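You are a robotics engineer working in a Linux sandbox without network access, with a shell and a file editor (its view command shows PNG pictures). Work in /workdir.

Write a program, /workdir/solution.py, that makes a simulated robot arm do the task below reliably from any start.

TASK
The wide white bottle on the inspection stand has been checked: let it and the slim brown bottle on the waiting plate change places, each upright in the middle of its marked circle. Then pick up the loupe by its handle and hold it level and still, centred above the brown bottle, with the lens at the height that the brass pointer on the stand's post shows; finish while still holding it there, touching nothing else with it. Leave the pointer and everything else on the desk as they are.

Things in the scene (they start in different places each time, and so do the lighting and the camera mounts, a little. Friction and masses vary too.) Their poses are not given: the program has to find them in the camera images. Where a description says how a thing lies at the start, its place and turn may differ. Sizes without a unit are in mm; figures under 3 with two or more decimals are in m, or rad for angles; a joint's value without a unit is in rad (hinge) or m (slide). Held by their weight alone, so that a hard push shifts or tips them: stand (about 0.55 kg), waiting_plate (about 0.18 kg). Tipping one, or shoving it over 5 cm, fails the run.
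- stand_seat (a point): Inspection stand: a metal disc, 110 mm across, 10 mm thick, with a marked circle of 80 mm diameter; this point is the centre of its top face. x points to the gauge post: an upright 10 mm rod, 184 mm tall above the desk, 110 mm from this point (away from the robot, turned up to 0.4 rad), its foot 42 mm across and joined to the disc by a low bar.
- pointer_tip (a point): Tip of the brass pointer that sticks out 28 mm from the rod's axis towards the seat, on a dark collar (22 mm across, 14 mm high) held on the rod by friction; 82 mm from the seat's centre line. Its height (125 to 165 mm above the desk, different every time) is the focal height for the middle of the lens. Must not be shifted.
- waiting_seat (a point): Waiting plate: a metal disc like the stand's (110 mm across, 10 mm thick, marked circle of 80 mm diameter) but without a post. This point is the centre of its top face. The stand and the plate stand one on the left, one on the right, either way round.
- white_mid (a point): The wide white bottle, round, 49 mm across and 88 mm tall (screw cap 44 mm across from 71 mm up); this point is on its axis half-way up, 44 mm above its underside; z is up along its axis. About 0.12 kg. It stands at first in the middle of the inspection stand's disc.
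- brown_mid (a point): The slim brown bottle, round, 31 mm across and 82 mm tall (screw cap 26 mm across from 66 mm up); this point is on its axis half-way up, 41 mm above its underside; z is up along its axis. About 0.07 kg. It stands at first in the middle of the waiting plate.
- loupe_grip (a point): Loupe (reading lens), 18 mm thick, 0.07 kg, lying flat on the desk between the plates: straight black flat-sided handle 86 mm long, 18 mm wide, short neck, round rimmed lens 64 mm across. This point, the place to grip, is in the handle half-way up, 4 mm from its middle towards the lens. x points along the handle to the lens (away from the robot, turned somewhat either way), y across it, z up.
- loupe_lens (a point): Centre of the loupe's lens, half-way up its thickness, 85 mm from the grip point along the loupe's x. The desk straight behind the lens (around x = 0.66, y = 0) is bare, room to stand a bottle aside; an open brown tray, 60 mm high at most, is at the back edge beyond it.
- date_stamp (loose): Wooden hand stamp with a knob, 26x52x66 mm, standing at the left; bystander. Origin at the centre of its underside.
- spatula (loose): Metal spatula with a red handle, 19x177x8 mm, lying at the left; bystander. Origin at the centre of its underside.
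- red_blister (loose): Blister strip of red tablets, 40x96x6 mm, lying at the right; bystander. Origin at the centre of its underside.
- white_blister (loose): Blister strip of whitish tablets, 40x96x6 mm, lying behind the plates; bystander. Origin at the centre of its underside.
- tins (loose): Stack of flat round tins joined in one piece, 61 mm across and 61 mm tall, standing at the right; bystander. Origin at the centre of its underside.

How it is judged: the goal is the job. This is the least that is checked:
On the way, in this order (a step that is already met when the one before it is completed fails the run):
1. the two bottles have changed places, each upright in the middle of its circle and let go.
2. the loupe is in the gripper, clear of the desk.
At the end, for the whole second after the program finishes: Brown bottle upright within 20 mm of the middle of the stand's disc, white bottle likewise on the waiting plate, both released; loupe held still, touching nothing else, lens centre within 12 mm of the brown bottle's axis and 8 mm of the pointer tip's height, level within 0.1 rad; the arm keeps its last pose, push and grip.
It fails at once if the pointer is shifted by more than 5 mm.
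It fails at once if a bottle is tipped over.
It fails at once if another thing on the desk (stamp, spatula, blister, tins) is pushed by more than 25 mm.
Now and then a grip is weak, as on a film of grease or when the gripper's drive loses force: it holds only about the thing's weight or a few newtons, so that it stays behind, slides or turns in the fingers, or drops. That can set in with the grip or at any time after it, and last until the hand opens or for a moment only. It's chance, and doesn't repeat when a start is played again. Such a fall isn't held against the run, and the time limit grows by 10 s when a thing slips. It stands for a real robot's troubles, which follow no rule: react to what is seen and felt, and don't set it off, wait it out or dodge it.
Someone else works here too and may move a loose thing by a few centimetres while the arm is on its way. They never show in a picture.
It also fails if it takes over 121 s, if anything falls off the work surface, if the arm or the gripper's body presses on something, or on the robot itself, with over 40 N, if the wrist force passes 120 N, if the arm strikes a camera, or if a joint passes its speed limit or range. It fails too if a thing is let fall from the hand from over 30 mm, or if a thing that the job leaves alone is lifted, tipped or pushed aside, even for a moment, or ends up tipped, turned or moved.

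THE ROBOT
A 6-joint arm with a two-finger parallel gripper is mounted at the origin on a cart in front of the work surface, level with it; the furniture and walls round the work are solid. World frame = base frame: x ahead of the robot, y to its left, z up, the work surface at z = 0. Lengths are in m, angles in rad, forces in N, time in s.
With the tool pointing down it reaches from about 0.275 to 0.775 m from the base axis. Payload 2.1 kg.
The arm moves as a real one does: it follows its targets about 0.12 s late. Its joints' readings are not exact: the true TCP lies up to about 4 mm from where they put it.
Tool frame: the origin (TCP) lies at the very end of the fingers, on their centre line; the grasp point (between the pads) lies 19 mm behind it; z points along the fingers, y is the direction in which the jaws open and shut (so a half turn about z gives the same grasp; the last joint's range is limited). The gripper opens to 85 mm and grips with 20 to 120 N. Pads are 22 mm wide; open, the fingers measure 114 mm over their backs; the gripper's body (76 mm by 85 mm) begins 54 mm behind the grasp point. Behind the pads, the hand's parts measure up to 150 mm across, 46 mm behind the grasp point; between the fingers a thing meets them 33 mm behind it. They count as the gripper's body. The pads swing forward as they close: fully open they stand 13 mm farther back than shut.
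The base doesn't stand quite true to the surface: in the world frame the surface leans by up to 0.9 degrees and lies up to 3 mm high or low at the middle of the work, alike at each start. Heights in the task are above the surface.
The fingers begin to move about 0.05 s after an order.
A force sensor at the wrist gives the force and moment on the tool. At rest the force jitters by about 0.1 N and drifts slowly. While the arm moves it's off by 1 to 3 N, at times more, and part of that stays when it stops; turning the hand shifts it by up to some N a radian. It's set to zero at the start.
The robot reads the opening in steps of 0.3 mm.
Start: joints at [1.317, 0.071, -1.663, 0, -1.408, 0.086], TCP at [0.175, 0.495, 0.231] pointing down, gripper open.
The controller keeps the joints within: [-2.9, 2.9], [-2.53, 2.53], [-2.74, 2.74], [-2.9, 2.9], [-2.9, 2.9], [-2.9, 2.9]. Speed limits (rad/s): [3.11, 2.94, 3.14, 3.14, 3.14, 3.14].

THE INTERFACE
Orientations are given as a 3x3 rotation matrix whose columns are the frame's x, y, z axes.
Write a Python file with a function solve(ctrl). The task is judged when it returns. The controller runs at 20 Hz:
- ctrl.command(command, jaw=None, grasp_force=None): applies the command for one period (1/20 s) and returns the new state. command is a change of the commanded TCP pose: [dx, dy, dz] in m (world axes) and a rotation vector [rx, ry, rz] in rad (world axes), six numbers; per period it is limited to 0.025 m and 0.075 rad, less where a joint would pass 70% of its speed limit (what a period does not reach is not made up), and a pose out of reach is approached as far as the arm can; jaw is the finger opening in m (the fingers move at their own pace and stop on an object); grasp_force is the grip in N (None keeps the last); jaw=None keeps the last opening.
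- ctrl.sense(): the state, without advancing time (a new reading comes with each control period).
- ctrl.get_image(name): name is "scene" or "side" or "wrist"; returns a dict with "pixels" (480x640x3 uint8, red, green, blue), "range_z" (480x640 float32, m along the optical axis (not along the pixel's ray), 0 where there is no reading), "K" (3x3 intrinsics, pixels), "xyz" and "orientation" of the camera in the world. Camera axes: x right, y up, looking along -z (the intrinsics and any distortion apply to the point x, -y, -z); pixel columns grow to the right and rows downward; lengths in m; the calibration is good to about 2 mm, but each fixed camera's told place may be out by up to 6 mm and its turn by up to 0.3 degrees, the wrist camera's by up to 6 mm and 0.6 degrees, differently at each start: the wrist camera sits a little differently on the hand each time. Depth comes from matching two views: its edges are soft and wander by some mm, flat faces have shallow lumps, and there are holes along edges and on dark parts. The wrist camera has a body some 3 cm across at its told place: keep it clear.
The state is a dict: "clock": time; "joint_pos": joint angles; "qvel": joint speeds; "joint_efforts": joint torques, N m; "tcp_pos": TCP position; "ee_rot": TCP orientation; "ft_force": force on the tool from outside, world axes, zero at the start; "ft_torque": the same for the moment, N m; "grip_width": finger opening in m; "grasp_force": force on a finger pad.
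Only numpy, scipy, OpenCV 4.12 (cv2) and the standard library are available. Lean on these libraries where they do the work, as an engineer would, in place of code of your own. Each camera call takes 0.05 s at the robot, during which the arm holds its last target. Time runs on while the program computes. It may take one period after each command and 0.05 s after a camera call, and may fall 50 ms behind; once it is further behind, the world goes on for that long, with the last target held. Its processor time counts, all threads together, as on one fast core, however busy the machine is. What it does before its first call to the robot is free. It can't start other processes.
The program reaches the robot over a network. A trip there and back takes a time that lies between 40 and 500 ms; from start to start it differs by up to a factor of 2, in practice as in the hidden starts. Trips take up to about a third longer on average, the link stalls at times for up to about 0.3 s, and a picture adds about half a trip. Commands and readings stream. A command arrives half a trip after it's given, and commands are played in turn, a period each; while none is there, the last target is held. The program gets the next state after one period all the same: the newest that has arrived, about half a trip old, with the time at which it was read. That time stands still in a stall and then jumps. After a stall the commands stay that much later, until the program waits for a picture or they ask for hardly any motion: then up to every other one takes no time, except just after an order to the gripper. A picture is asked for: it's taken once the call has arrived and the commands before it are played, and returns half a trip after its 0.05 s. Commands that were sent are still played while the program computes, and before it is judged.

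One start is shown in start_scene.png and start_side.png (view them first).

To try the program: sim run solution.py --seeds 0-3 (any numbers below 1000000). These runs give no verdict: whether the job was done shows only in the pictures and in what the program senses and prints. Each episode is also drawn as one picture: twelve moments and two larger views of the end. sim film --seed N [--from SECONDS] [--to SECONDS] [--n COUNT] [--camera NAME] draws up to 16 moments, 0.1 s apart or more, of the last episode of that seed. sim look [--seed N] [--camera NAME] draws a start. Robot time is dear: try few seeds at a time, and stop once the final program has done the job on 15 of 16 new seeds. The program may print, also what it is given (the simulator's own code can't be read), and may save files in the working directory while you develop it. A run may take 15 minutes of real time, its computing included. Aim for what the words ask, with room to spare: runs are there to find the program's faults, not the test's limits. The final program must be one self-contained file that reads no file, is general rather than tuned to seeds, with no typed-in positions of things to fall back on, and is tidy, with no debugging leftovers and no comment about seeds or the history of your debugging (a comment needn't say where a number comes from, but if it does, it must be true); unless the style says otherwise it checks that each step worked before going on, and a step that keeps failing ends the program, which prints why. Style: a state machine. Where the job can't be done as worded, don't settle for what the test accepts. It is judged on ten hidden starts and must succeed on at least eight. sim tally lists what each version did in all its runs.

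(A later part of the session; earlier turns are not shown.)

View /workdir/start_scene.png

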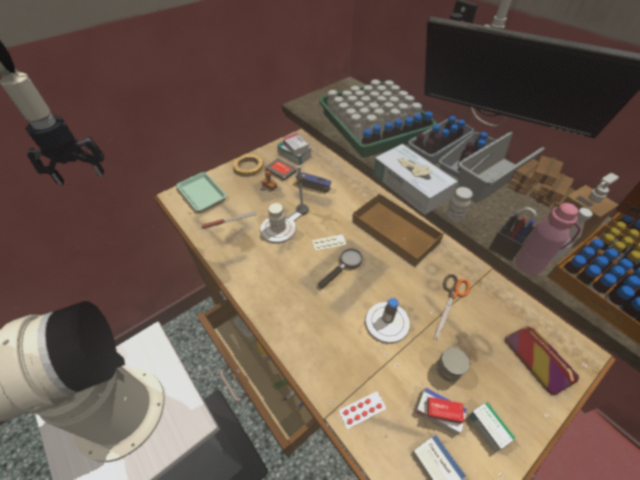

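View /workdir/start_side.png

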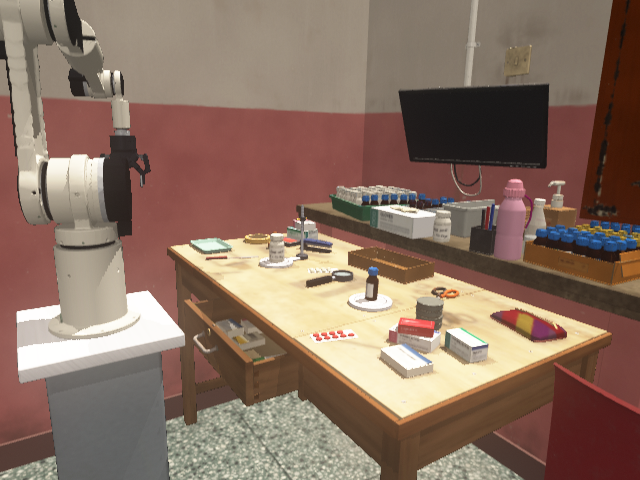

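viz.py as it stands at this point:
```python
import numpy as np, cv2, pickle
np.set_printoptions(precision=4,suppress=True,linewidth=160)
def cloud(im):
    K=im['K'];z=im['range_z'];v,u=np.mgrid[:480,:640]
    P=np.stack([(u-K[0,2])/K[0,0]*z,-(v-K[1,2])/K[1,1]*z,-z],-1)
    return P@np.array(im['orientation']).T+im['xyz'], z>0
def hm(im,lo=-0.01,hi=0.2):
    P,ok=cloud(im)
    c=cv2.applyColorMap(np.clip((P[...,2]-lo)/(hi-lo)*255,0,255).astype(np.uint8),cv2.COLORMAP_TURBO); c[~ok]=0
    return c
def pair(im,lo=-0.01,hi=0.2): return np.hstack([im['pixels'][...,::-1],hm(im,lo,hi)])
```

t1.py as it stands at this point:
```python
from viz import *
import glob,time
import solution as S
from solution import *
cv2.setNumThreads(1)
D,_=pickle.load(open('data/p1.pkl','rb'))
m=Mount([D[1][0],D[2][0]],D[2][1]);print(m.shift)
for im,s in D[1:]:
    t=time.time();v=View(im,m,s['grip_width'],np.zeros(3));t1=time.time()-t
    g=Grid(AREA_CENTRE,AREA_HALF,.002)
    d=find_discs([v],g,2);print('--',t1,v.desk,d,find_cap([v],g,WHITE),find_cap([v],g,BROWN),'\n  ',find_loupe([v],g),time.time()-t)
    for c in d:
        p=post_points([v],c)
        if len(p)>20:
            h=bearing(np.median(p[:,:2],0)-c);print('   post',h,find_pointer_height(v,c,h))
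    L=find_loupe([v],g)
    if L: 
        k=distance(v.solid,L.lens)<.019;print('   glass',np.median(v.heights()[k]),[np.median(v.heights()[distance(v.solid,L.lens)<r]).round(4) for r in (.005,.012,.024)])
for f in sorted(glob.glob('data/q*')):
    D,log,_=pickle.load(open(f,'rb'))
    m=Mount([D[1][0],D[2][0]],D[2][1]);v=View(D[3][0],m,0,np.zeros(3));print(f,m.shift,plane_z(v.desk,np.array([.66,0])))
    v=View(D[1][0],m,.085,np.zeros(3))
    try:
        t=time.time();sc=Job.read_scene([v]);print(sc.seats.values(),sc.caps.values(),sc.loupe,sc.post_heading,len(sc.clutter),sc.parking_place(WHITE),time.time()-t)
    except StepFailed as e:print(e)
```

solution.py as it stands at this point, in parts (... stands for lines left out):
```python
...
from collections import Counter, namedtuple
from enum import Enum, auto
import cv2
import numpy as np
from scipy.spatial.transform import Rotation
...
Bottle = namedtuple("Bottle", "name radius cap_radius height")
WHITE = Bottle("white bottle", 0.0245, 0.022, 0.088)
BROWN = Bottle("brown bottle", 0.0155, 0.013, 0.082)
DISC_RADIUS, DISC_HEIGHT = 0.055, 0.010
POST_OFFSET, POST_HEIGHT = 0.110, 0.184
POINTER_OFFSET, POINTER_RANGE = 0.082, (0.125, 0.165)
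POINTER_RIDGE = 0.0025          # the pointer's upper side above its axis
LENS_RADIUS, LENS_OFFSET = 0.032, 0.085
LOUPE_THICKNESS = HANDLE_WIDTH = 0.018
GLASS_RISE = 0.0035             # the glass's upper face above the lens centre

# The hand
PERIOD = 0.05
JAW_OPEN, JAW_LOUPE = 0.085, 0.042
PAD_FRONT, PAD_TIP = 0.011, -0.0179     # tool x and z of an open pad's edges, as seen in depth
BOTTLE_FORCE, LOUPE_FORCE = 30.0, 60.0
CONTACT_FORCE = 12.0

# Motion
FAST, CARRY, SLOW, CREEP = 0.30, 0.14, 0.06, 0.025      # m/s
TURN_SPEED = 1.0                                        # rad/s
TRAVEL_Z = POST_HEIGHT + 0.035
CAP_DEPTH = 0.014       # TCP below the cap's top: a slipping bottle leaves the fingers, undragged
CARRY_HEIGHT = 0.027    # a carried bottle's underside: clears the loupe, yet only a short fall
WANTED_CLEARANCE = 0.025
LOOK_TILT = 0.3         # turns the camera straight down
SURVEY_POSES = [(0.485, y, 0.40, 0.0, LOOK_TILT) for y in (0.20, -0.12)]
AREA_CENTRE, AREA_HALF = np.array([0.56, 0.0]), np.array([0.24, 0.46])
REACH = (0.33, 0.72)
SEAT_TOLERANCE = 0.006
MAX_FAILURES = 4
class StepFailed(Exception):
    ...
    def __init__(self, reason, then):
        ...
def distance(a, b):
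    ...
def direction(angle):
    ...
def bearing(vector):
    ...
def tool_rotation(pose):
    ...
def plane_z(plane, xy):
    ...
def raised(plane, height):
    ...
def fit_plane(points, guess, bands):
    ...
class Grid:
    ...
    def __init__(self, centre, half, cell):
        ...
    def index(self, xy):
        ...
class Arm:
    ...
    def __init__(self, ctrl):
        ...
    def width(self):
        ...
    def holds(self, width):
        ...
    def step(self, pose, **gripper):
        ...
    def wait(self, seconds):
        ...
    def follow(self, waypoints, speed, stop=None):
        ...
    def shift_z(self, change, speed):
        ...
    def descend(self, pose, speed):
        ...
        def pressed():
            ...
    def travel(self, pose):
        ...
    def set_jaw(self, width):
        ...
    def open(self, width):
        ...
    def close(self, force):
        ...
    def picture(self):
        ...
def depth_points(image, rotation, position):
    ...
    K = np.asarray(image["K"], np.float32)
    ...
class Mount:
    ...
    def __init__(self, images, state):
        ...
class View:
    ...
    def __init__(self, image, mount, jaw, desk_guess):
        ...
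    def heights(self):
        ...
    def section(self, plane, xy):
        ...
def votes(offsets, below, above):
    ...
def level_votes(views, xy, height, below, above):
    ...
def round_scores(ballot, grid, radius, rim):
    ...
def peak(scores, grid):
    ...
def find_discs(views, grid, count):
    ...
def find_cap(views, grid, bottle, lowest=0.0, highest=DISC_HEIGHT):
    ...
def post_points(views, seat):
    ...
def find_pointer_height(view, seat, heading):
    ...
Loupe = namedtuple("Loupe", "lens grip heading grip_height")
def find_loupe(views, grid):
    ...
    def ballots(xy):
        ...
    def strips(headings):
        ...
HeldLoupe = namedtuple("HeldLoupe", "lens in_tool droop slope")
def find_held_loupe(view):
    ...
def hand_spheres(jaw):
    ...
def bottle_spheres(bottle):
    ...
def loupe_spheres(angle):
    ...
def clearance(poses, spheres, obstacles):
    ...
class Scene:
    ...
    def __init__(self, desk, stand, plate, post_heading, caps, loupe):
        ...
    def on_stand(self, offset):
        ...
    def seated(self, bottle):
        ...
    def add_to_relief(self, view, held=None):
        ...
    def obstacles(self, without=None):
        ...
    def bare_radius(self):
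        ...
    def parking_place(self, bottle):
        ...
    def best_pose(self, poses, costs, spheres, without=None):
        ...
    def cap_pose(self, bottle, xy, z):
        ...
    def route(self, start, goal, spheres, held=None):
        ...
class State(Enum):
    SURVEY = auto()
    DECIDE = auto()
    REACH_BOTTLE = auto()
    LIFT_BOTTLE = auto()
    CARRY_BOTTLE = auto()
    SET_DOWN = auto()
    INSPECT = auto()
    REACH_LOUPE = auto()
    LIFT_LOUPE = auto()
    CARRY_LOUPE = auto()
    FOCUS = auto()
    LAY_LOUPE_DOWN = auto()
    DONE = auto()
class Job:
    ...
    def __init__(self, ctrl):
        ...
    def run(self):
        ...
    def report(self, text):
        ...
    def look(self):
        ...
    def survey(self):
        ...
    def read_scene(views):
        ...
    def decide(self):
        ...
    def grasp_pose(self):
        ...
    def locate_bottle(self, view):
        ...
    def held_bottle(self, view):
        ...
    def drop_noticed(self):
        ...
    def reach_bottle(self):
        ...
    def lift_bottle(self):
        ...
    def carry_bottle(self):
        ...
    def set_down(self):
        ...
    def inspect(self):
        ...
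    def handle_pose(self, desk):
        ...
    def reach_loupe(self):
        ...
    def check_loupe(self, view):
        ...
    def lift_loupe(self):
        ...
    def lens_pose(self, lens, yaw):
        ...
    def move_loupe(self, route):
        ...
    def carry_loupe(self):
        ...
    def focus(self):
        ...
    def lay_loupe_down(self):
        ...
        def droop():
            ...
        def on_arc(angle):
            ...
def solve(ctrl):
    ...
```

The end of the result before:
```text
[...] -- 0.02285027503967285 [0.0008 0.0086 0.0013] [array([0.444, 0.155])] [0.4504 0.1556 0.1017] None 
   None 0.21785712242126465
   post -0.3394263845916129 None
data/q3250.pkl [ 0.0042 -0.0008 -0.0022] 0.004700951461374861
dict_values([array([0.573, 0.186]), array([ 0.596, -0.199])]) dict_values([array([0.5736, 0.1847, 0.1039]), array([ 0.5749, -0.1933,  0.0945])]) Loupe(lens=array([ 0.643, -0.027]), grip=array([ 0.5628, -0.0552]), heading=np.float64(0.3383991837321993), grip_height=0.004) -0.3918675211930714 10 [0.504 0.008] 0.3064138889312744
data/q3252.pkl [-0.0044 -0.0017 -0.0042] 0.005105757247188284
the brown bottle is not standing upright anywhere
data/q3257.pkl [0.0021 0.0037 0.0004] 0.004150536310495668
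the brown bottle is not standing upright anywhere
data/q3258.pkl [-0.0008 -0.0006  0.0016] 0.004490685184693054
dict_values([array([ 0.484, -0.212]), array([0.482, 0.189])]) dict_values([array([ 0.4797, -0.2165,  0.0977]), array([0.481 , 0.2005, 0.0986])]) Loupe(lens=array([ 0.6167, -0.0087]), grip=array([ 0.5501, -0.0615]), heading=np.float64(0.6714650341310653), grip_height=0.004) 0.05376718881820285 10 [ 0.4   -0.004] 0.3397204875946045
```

```bash
cd /workdir; sed -i 's/0.011, -0.0179/0.011, -0.0171/; s/GLASS_RISE = 0.0035/GLASS_RISE = 0.0024/' solution.py
cat > t2.py <<'E'
from viz import *
from solution import *
D,_=pickle.load(open('data/p1.pkl','rb'))
m=Mount([D[1][0],D[2][0]],D[2][1])
A=[];b=[];o=[]
for i,(u,w) in {1:(470,215),2:(87,253),6:(421,99),7:(353,403)}.items():
    im,s=D[i];v=View(im,m,.085,np.zeros(3));K=im['K']
    c=cv2.resize(im['pixels'][w-20:w+21,u-20:u+21,::-1],None,fx=8,fy=8);cv2.circle(c,(164,164),3,(0,0,255));o.append(c)
    d=v.rotation@[(u-K[0,2])/K[0,0],-(w-K[1,2])/K[1,1],-1];p=v.position.copy()
    d[2]-=v.desk[:2]@d[:2];p[2]-=plane_z(v.desk,p);d/=np.linalg.norm(d)
    M=np.eye(3)-np.outer(d,d);A.append(M);b.append(M@p)
x=np.linalg.lstsq(np.vstack(A),np.hstack(b),rcond=None);print(x[0],x[1]**.5,distance(x[0],[.445,.157]))
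cv2.imwrite('v.png',np.hstack(o))
E
python3 t2.py
cat > dbg.py <<'E'
import sys,pickle,time,importlib.util,traceback,numpy as np
spec=importlib.util.spec_from_file_location('sol','/workdir/solution.py');S=importlib.util.module_from_spec(spec);spec.loader.exec_module(S)
class Rec:
    def __init__(s,c): s.c=c;s.log=[];s.ims=[]
    def sense(s): return s.c.sense()
    def command(s,*a,**k):
        r=s.c.command(*a,**k);s.log.append(r);return r
    def get_image(s,n):
        im=s.c.get_image(n);s.ims.append((im,s.c.sense()));return im
def solve(ctrl):
    r=Rec(ctrl);S.cv2.setNumThreads(1);j=S.Job(r);tr=[]
    for st in S.State:
        n=st.name.lower()
        if hasattr(j,n):
            def w(f=getattr(j,n),n=n):
                tr.append('%s@%.1f/%d'%(n,j.arm.state['clock'],len(r.ims)));return f()
            setattr(j,n,w)
    try: j.run()
    except Exception: traceback.print_exc(file=sys.stdout)
    print(' '.join(tr));f='data/r%d.pkl'%(np.random.default_rng().integers(1e6));print(f,j.mount.shift.round(4))
    pickle.dump((r.ims,r.log,j.mount.__dict__),open('/workdir/'+f,'wb'))
E
sim run dbg.py --seeds 0-1
```

View /workdir/v.png

```text
[0.5209 0.1237 0.1471] [0.0013] 0.08289319282197441
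seed 0: stopped at 72.03 s: the program stopped with an error, or used up its computing time (72.03 s, 0.58 s of it while the program computed)
  peaks (forces smoothed over 0.04 s; joint_speed as a share of its limit): {'wrist_N': 11.96, 'joint_speed': 0.34}
  printed:
    Traceback (most recent call last):
      File "/workdir/dbg.py", line 21, in solve
        pickle.dump((r.ims,r.log,j.mount.__dict__),open('/workdir/'+f,'wb'))
        ~~~~~~~~~~~^^^^^^^^^^^^^^^^^^^^^^^^^^^^^^^^^^^^^^^^^^^^^^^^^^^^^^^^^
    OSError: [Errno 27] File too large
     18.6 s  white bottle stood aside
     33.6 s  brown bottle stands 1.7 mm from the middle of its circle
     33.6 s  pointer at 147.3 mm
     46.8 s  white bottle stands 0.4 mm from the middle of its circle
     53.0 s  LIFT_LOUPE failed: the loupe turned in the fingers
     71.9 s  done: lens 0.3 mm off the bottle's axis, +0.4 mm from the pointer's height, tilted 0.014 rad
    survey@0.0/0 decide@5.0/2 reach_bottle@5.0/2 lift_bottle@9.3/4 carry_bottle@11.6/5 set_down@13.4/5 inspect@17.1/7 decide@18.6/8 reach_bottle@18.6/8 lift_bottle@22.5/10 carry_bottle@24.8/11 set_down@28.3/11 inspect@32.0/13 decide@33.6/14 reach_bottle@33.6/14 lift_bottle@37.2/16 carry_bottle@39.6/17 set_down@42.0/17 inspect@45.3/19 decide@46.8/20 reach_loupe@46.8/20 lift_loupe@50.0/21 lay_loupe_down@53.0/23 survey@55.1/24 decide@60.2/26 reach_loupe@60.2/26 lift_loupe@64.2/27 carry_loupe@67.3/29 focus@70.3/30
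    data/r958604.pkl [ 0.0031 -0.0021  0.0024]
seed 1: ran (57.18 s, 0.57 s of it while the program computed)
  peaks (forces smoothed over 0.04 s; joint_speed as a share of its limit): {'wrist_N': 9.3, 'joint_speed': 0.32}
  printed:
     17.8 s  white bottle stood aside
     32.3 s  brown bottle stands 1.9 mm from the middle of its circle
     32.3 s  pointer at 141.6 mm
     45.5 s  white bottle stands 0.2 mm from the middle of its circle
     55.7 s  done: lens 0.5 mm off the bottle's axis, -0.4 mm from the pointer's height, tilted 0.014 rad
    survey@0.0/0 decide@4.8/2 reach_bottle@4.8/2 lift_bottle@8.6/4 carry_bottle@10.5/5 set_down@13.1/5 inspect@16.4/7 decide@17.8/8 reach_bottle@17.8/8 lift_bottle@21.4/10 carry_bottle@23.6/11 set_down@27.7/11 inspect@30.8/13 decide@32.3/14 reach_bottle@32.3/14 lift_bottle@35.8/16 carry_bottle@38.0/17 set_down@41.0/17 inspect@44.1/19 decide@45.5/20 reach_loupe@45.5/20 lift_loupe@49.2/21 carry_loupe@51.9/23 focus@54.1/24
    data/r692218.pkl [0.0022 0.0036 0.0016]
seed 0 drawn, picture: /workdir/pics/film_9_0.png
seed 1 drawn, picture: /workdir/pics/film_9_1.png
2 run
```

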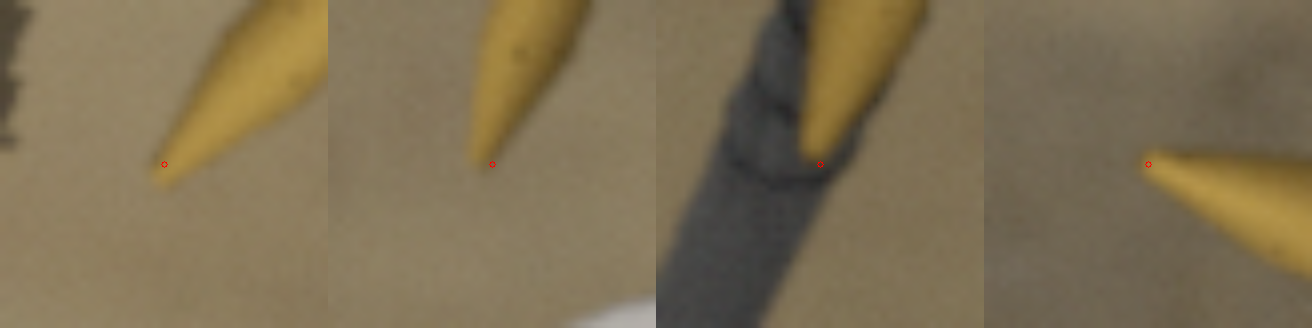

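View /workdir/pics/film_9_1.png

```bash
cd /workdir; sim film --seed 0 --from 50 --to 55.5 --n 12 --camera wrist; ls -la data; df -h . | tail -1
```

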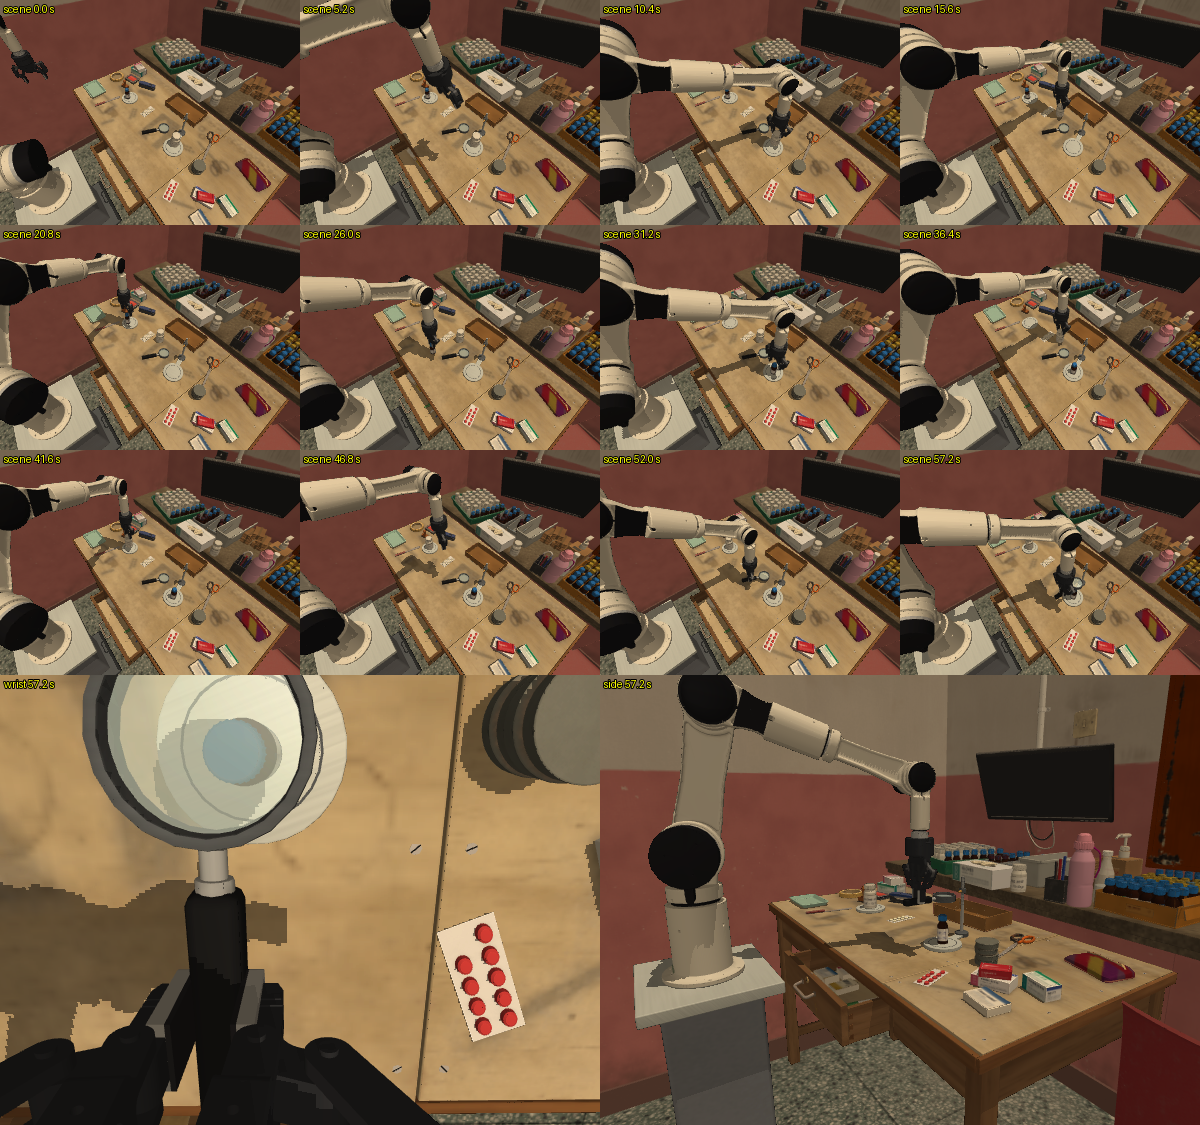

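```text
picture: /workdir/pics/part_0_0.png
total 177880
drwxr-xr-x 2 agent agent     4096 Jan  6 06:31 .
drwxr-xr-x 4 agent agent     4096 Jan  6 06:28 ..
-rw-r--r-- 1 agent agent  6454309 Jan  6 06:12 p0.pkl
-rw-r--r-- 1 agent agent 19536364 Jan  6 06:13 p1.pkl
-rw-r--r-- 1 agent agent  8682111 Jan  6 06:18 q3250.pkl
-rw-r--r-- 1 agent agent  8682991 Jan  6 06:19 q3252.pkl
-rw-r--r-- 1 agent agent  8682936 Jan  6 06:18 q3257.pkl
-rw-r--r-- 1 agent agent  8683046 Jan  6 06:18 q3258.pkl
-rw-r--r-- 1 agent agent 54302742 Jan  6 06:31 r692218.pkl
-rw-r--r-- 1 agent agent 67108864 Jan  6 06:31 r958604.pkl
/dev/vda        252G  2.0G   80G   3% /
```

View /workdir/pics/part_0_0.png

```bash
cd /workdir; rm data/r958604.pkl; cat > t3.py <<'E'
from viz import *
import sys,solution as S
from solution import *
def load(f):
    ims,log,md=pickle.load(open(f,'rb'));m=Mount.__new__(Mount);m.__dict__=md;return ims,log,m
if __name__=='__main__':
  ims,log,m=load(sys.argv[1])
  op=S.peak
  def pk(s,g):
    r=op(s,g);sc.append(round(float(r[1]),2));return r
  S.peak=pk
  for i,(im,s) in enumerate(ims):
    v=View(im,m,s['grip_width'],np.zeros(3));sc=[]
    out=[]
    h=v.tcp[2]-plane_z(v.desk,v.tcp)
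    if abs(s['grip_width']-.018)<.004: out.append(find_held_loupe(v))
    else:
      for b in(WHITE,BROWN):
        u=h+CAP_DEPTH-b.height
        c=find_cap([v],Grid(v.tcp,.09,.001),b,*((u-CAP_DEPTH,u) if s['grasp_force']>5 else ()))
        if c is not None: out.append((b.name[0],(c-v.tcp)@v.tool_rotation*1000,round((c[2]-plane_z(v.desk,c)-b.height)*1000,1)))
      out.append(find_discs([v],Grid(v.tcp,.12,.001),1))
      if h<.06: out.append(find_loupe([v],Grid(v.tcp[:2]+[.08,0],.1,.001)))
    print(i,'%.1f w%.1f f%.0f h%.1f'%(s['clock'],s['grip_width']*1e3,s['grasp_force'],h*1e3),s['ft_force'].round(1),out,sc)
  cv2.imwrite('v.png',np.vstack([np.hstack([cv2.resize(im['pixels'][...,::-1],(320,240)) for im,_ in (ims+ims[:5])[k:k+5]]) for k in range(0,len(ims),5)]))
E
python3 t3.py data/r692218.pkl
```

View /workdir/v.png

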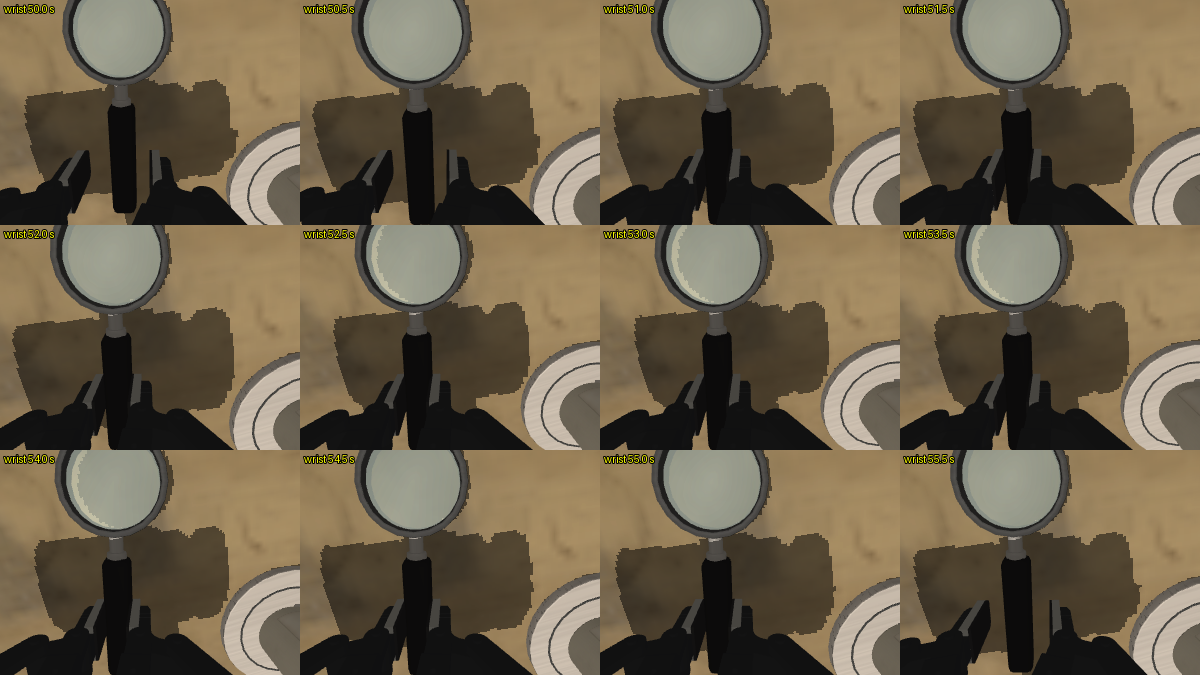

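```text
0 2.4 w85.0 f0 h396.9 [-1.3  0.2 -0.3] [[]] [0.15, 0.21, 0.09]
1 4.5 w85.0 f0 h399.3 [-1.3  0.1 -0.2] [[array([ 0.6035, -0.167 ])]] [0.15, 0.21, 0.44]
2 7.2 w85.0 f0 h110.8 [-0.9 -0.   0.1] [('w', array([ 1.3879,  1.7454, 12.6316]), np.float64(10.2)), [array([ 0.6045, -0.1688])]] [0.84, 0.87, 0.28, 0.66]
3 8.6 w85.0 f0 h84.3 [-1.  -0.   0.1] [('w', array([ -0.0129,   0.5344, -13.8239]), np.float64(10.1)), [array([ 0.6046, -0.1692])]] [0.82, 0.87, 0.3, 0.59]
4 10.5 w42.5 f31 h101.2 [-0.7 -0.1 -1.3] [('w', array([  1.0904,  -1.3991, -13.5691]), np.float64(26.7)), ('b', array([  9.6085,   0.2852, -13.3776]), np.float64(32.5)), [array([ 0.6045, -0.1692])]] [0.57, 0.64, 0.43, 0.41, 0.51]
5 13.7 w42.5 f31 h102.2 [-0.9 -0.  -1.3] [('w', array([  0.9489,  -1.2303, -13.5559]), np.float64(27.8)), ('b', array([  9.4324,   1.5651, -13.3727]), np.float64(33.5)), []] [0.57, 0.63, 0.41, 0.4, 0.15]
6 14.9 w42.5 f31 h83.3 [-0.9  0.1 -1.3] [('w', array([  0.7708,  -0.7348, -13.55  ]), np.float64(8.8)), ('b', array([  9.5127,   0.0513, -13.3322]), np.float64(14.5)), []] [0.58, 0.64, 0.43, 0.41, 0.14]
7 17.8 w79.1 f0 h213.8 [-1.2  0.1 -0.2] [('w', array([-38.9732,   0.3572, 119.7741]), np.float64(-0.1)), ('b', array([-31.203 ,   4.411 , 122.1502]), np.float64(5.9)), []] [0.8, 0.82, 0.41, 0.44, 0.19]
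8 20.0 w85.0 f0 h106.8 [-1.1 -0.  -0.1] [('b', array([ 0.5876,  2.2058, 14.9776]), np.float64(9.8)), [array([0.6181, 0.2945])]] [0.32, 0.87, 0.78, 0.8]
9 21.4 w85.0 f0 h78.0 [-1.  -0.1  0. ] [('b', array([  0.1372,   1.0954, -13.8732]), np.float64(9.8)), [array([0.6178, 0.2937])]] [0.35, 0.83, 0.81, 0.8]
10 23.6 w24.3 f29 h94.9 [-0.9  0.1 -0.6] [('b', array([  0.4801,  -0.9933, -13.5667]), np.float64(26.5)), [array([0.6183, 0.2942])]] [0.36, 0.28, 0.43, 0.46, 0.74]
11 28.3 w24.3 f29 h92.8 [-0.8 -0.1 -0.6] [('b', array([  0.7433,  -0.4113, -13.6937]), np.float64(24.5)), [array([ 0.6045, -0.1697])]] [0.36, 0.28, 0.44, 0.46, 0.65]
12 29.4 w24.3 f29 h88.0 [-0.9  0.2 -0.5] [('b', array([  0.3924,  -0.8551, -13.5681]), np.float64(19.6)), [array([ 0.6042, -0.1695])]] [0.36, 0.28, 0.43, 0.45, 0.64]
13 32.3 w60.9 f0 h216.2 [-1.2 -0.  -0.1] [('b', array([-38.0683,  -0.7725, 118.2224]), np.float64(10.0)), [array([ 0.6049, -0.1683])]] [0.3, 0.9, 0.71, 0.79]
14 34.5 w85.0 f0 h101.1 [-1.   0.   0.2] [('w', array([ 0.5971,  1.3367, 12.9748]), np.float64(0.1)), ('b', array([ 9.8719, -0.2417, 12.8936]), np.float64(6.1)), []] [0.84, 0.86, 0.43, 0.42, 0.2]
15 35.8 w85.0 f0 h74.2 [-1.  -0.   0.2] [('w', array([ -0.1964,   0.6961, -13.8686]), np.float64(0.1)), ('b', array([ -7.9432,  -4.5104, -13.8706]), np.float64(6.1)), []] [0.85, 0.89, 0.42, 0.42, 0.19]
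16 38.0 w42.5 f31 h101.1 [-0.9 -0.  -1.3] [('w', array([  0.723 ,  -0.8139, -13.6522]), np.float64(26.7)), ('b', array([  9.6548,   1.8625, -13.3878]), np.float64(32.4)), []] [0.57, 0.64, 0.42, 0.41, 0.15]
17 41.5 w42.5 f31 h101.5 [-1.2 -0.  -0.9] [('w', array([  0.4924,  -0.7835, -13.6554]), np.float64(27.2)), ('b', array([  9.5223,   0.8242, -13.4209]), np.float64(32.9)), [array([0.6181, 0.2944])]] [0.57, 0.64, 0.42, 0.4, 0.66]
18 42.6 w42.5 f31 h93.9 [-0.9  0.1 -1.1] [('w', array([  0.6898,  -1.1613, -13.6952]), np.float64(19.6)), ('b', array([  9.427 ,   0.1888, -13.5488]), np.float64(25.4)), [array([0.6182, 0.2942])]] [0.57, 0.64, 0.42, 0.4, 0.65]
19 45.5 w79.1 f0 h212.8 [-0.9  0.  -0. ] [('w', array([-34.6471,  -0.7264, 109.386 ]), np.float64(10.1)), [array([0.6176, 0.2949])]] [0.89, 0.8, 0.27, 0.9]
20 48.1 w41.9 f0 h45.1 [-1.2  0.2  0.2] [[], Loupe(lens=array([ 0.6403, -0.0451]), grip=array([ 0.562, -0.012]), heading=np.float64(-0.3993234649230837), grip_height=0.004)] [0.16, 0.27, 0.15, 0.69]
21 50.6 w16.4 f61 h4.4 [-2.3 -0.1  8.3] [HeldLoupe(lens=array([ 0.6395, -0.0428,  0.0112]), in_tool=array([ 0.0829, -0.0014, -0.0048]), droop=np.float64(-0.01488209475545383), slope=np.float64(0.021290683384533715))] [0.61]
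22 51.9 w16.4 f60 h26.0 [-1.2  0.2 -0.7] [HeldLoupe(lens=array([ 0.6399, -0.0431,  0.0326]), in_tool=array([ 0.0837, -0.0014, -0.0047]), droop=np.float64(-0.010701796534215527), slope=np.float64(0.017546733320002336))] [0.62]
23 54.1 w16.4 f60 h167.5 [-1.1 -0.3 -0.8] [HeldLoupe(lens=array([ 0.6046, -0.0833,  0.1727]), in_tool=array([ 0.083 , -0.0013, -0.0047]), droop=np.float64(-0.0033216416177075025), slope=np.float64(0.012156135992854915))] [0.6]
24 55.7 w16.4 f60 h138.4 [-0.9  0.2 -0.7] [HeldLoupe(lens=array([ 0.604 , -0.1688,  0.1425]), in_tool=array([ 0.0833, -0.001 , -0.0047]), droop=np.float64(0.002383736293843519), slope=np.float64(0.013758281735919945))] [0.6]
```

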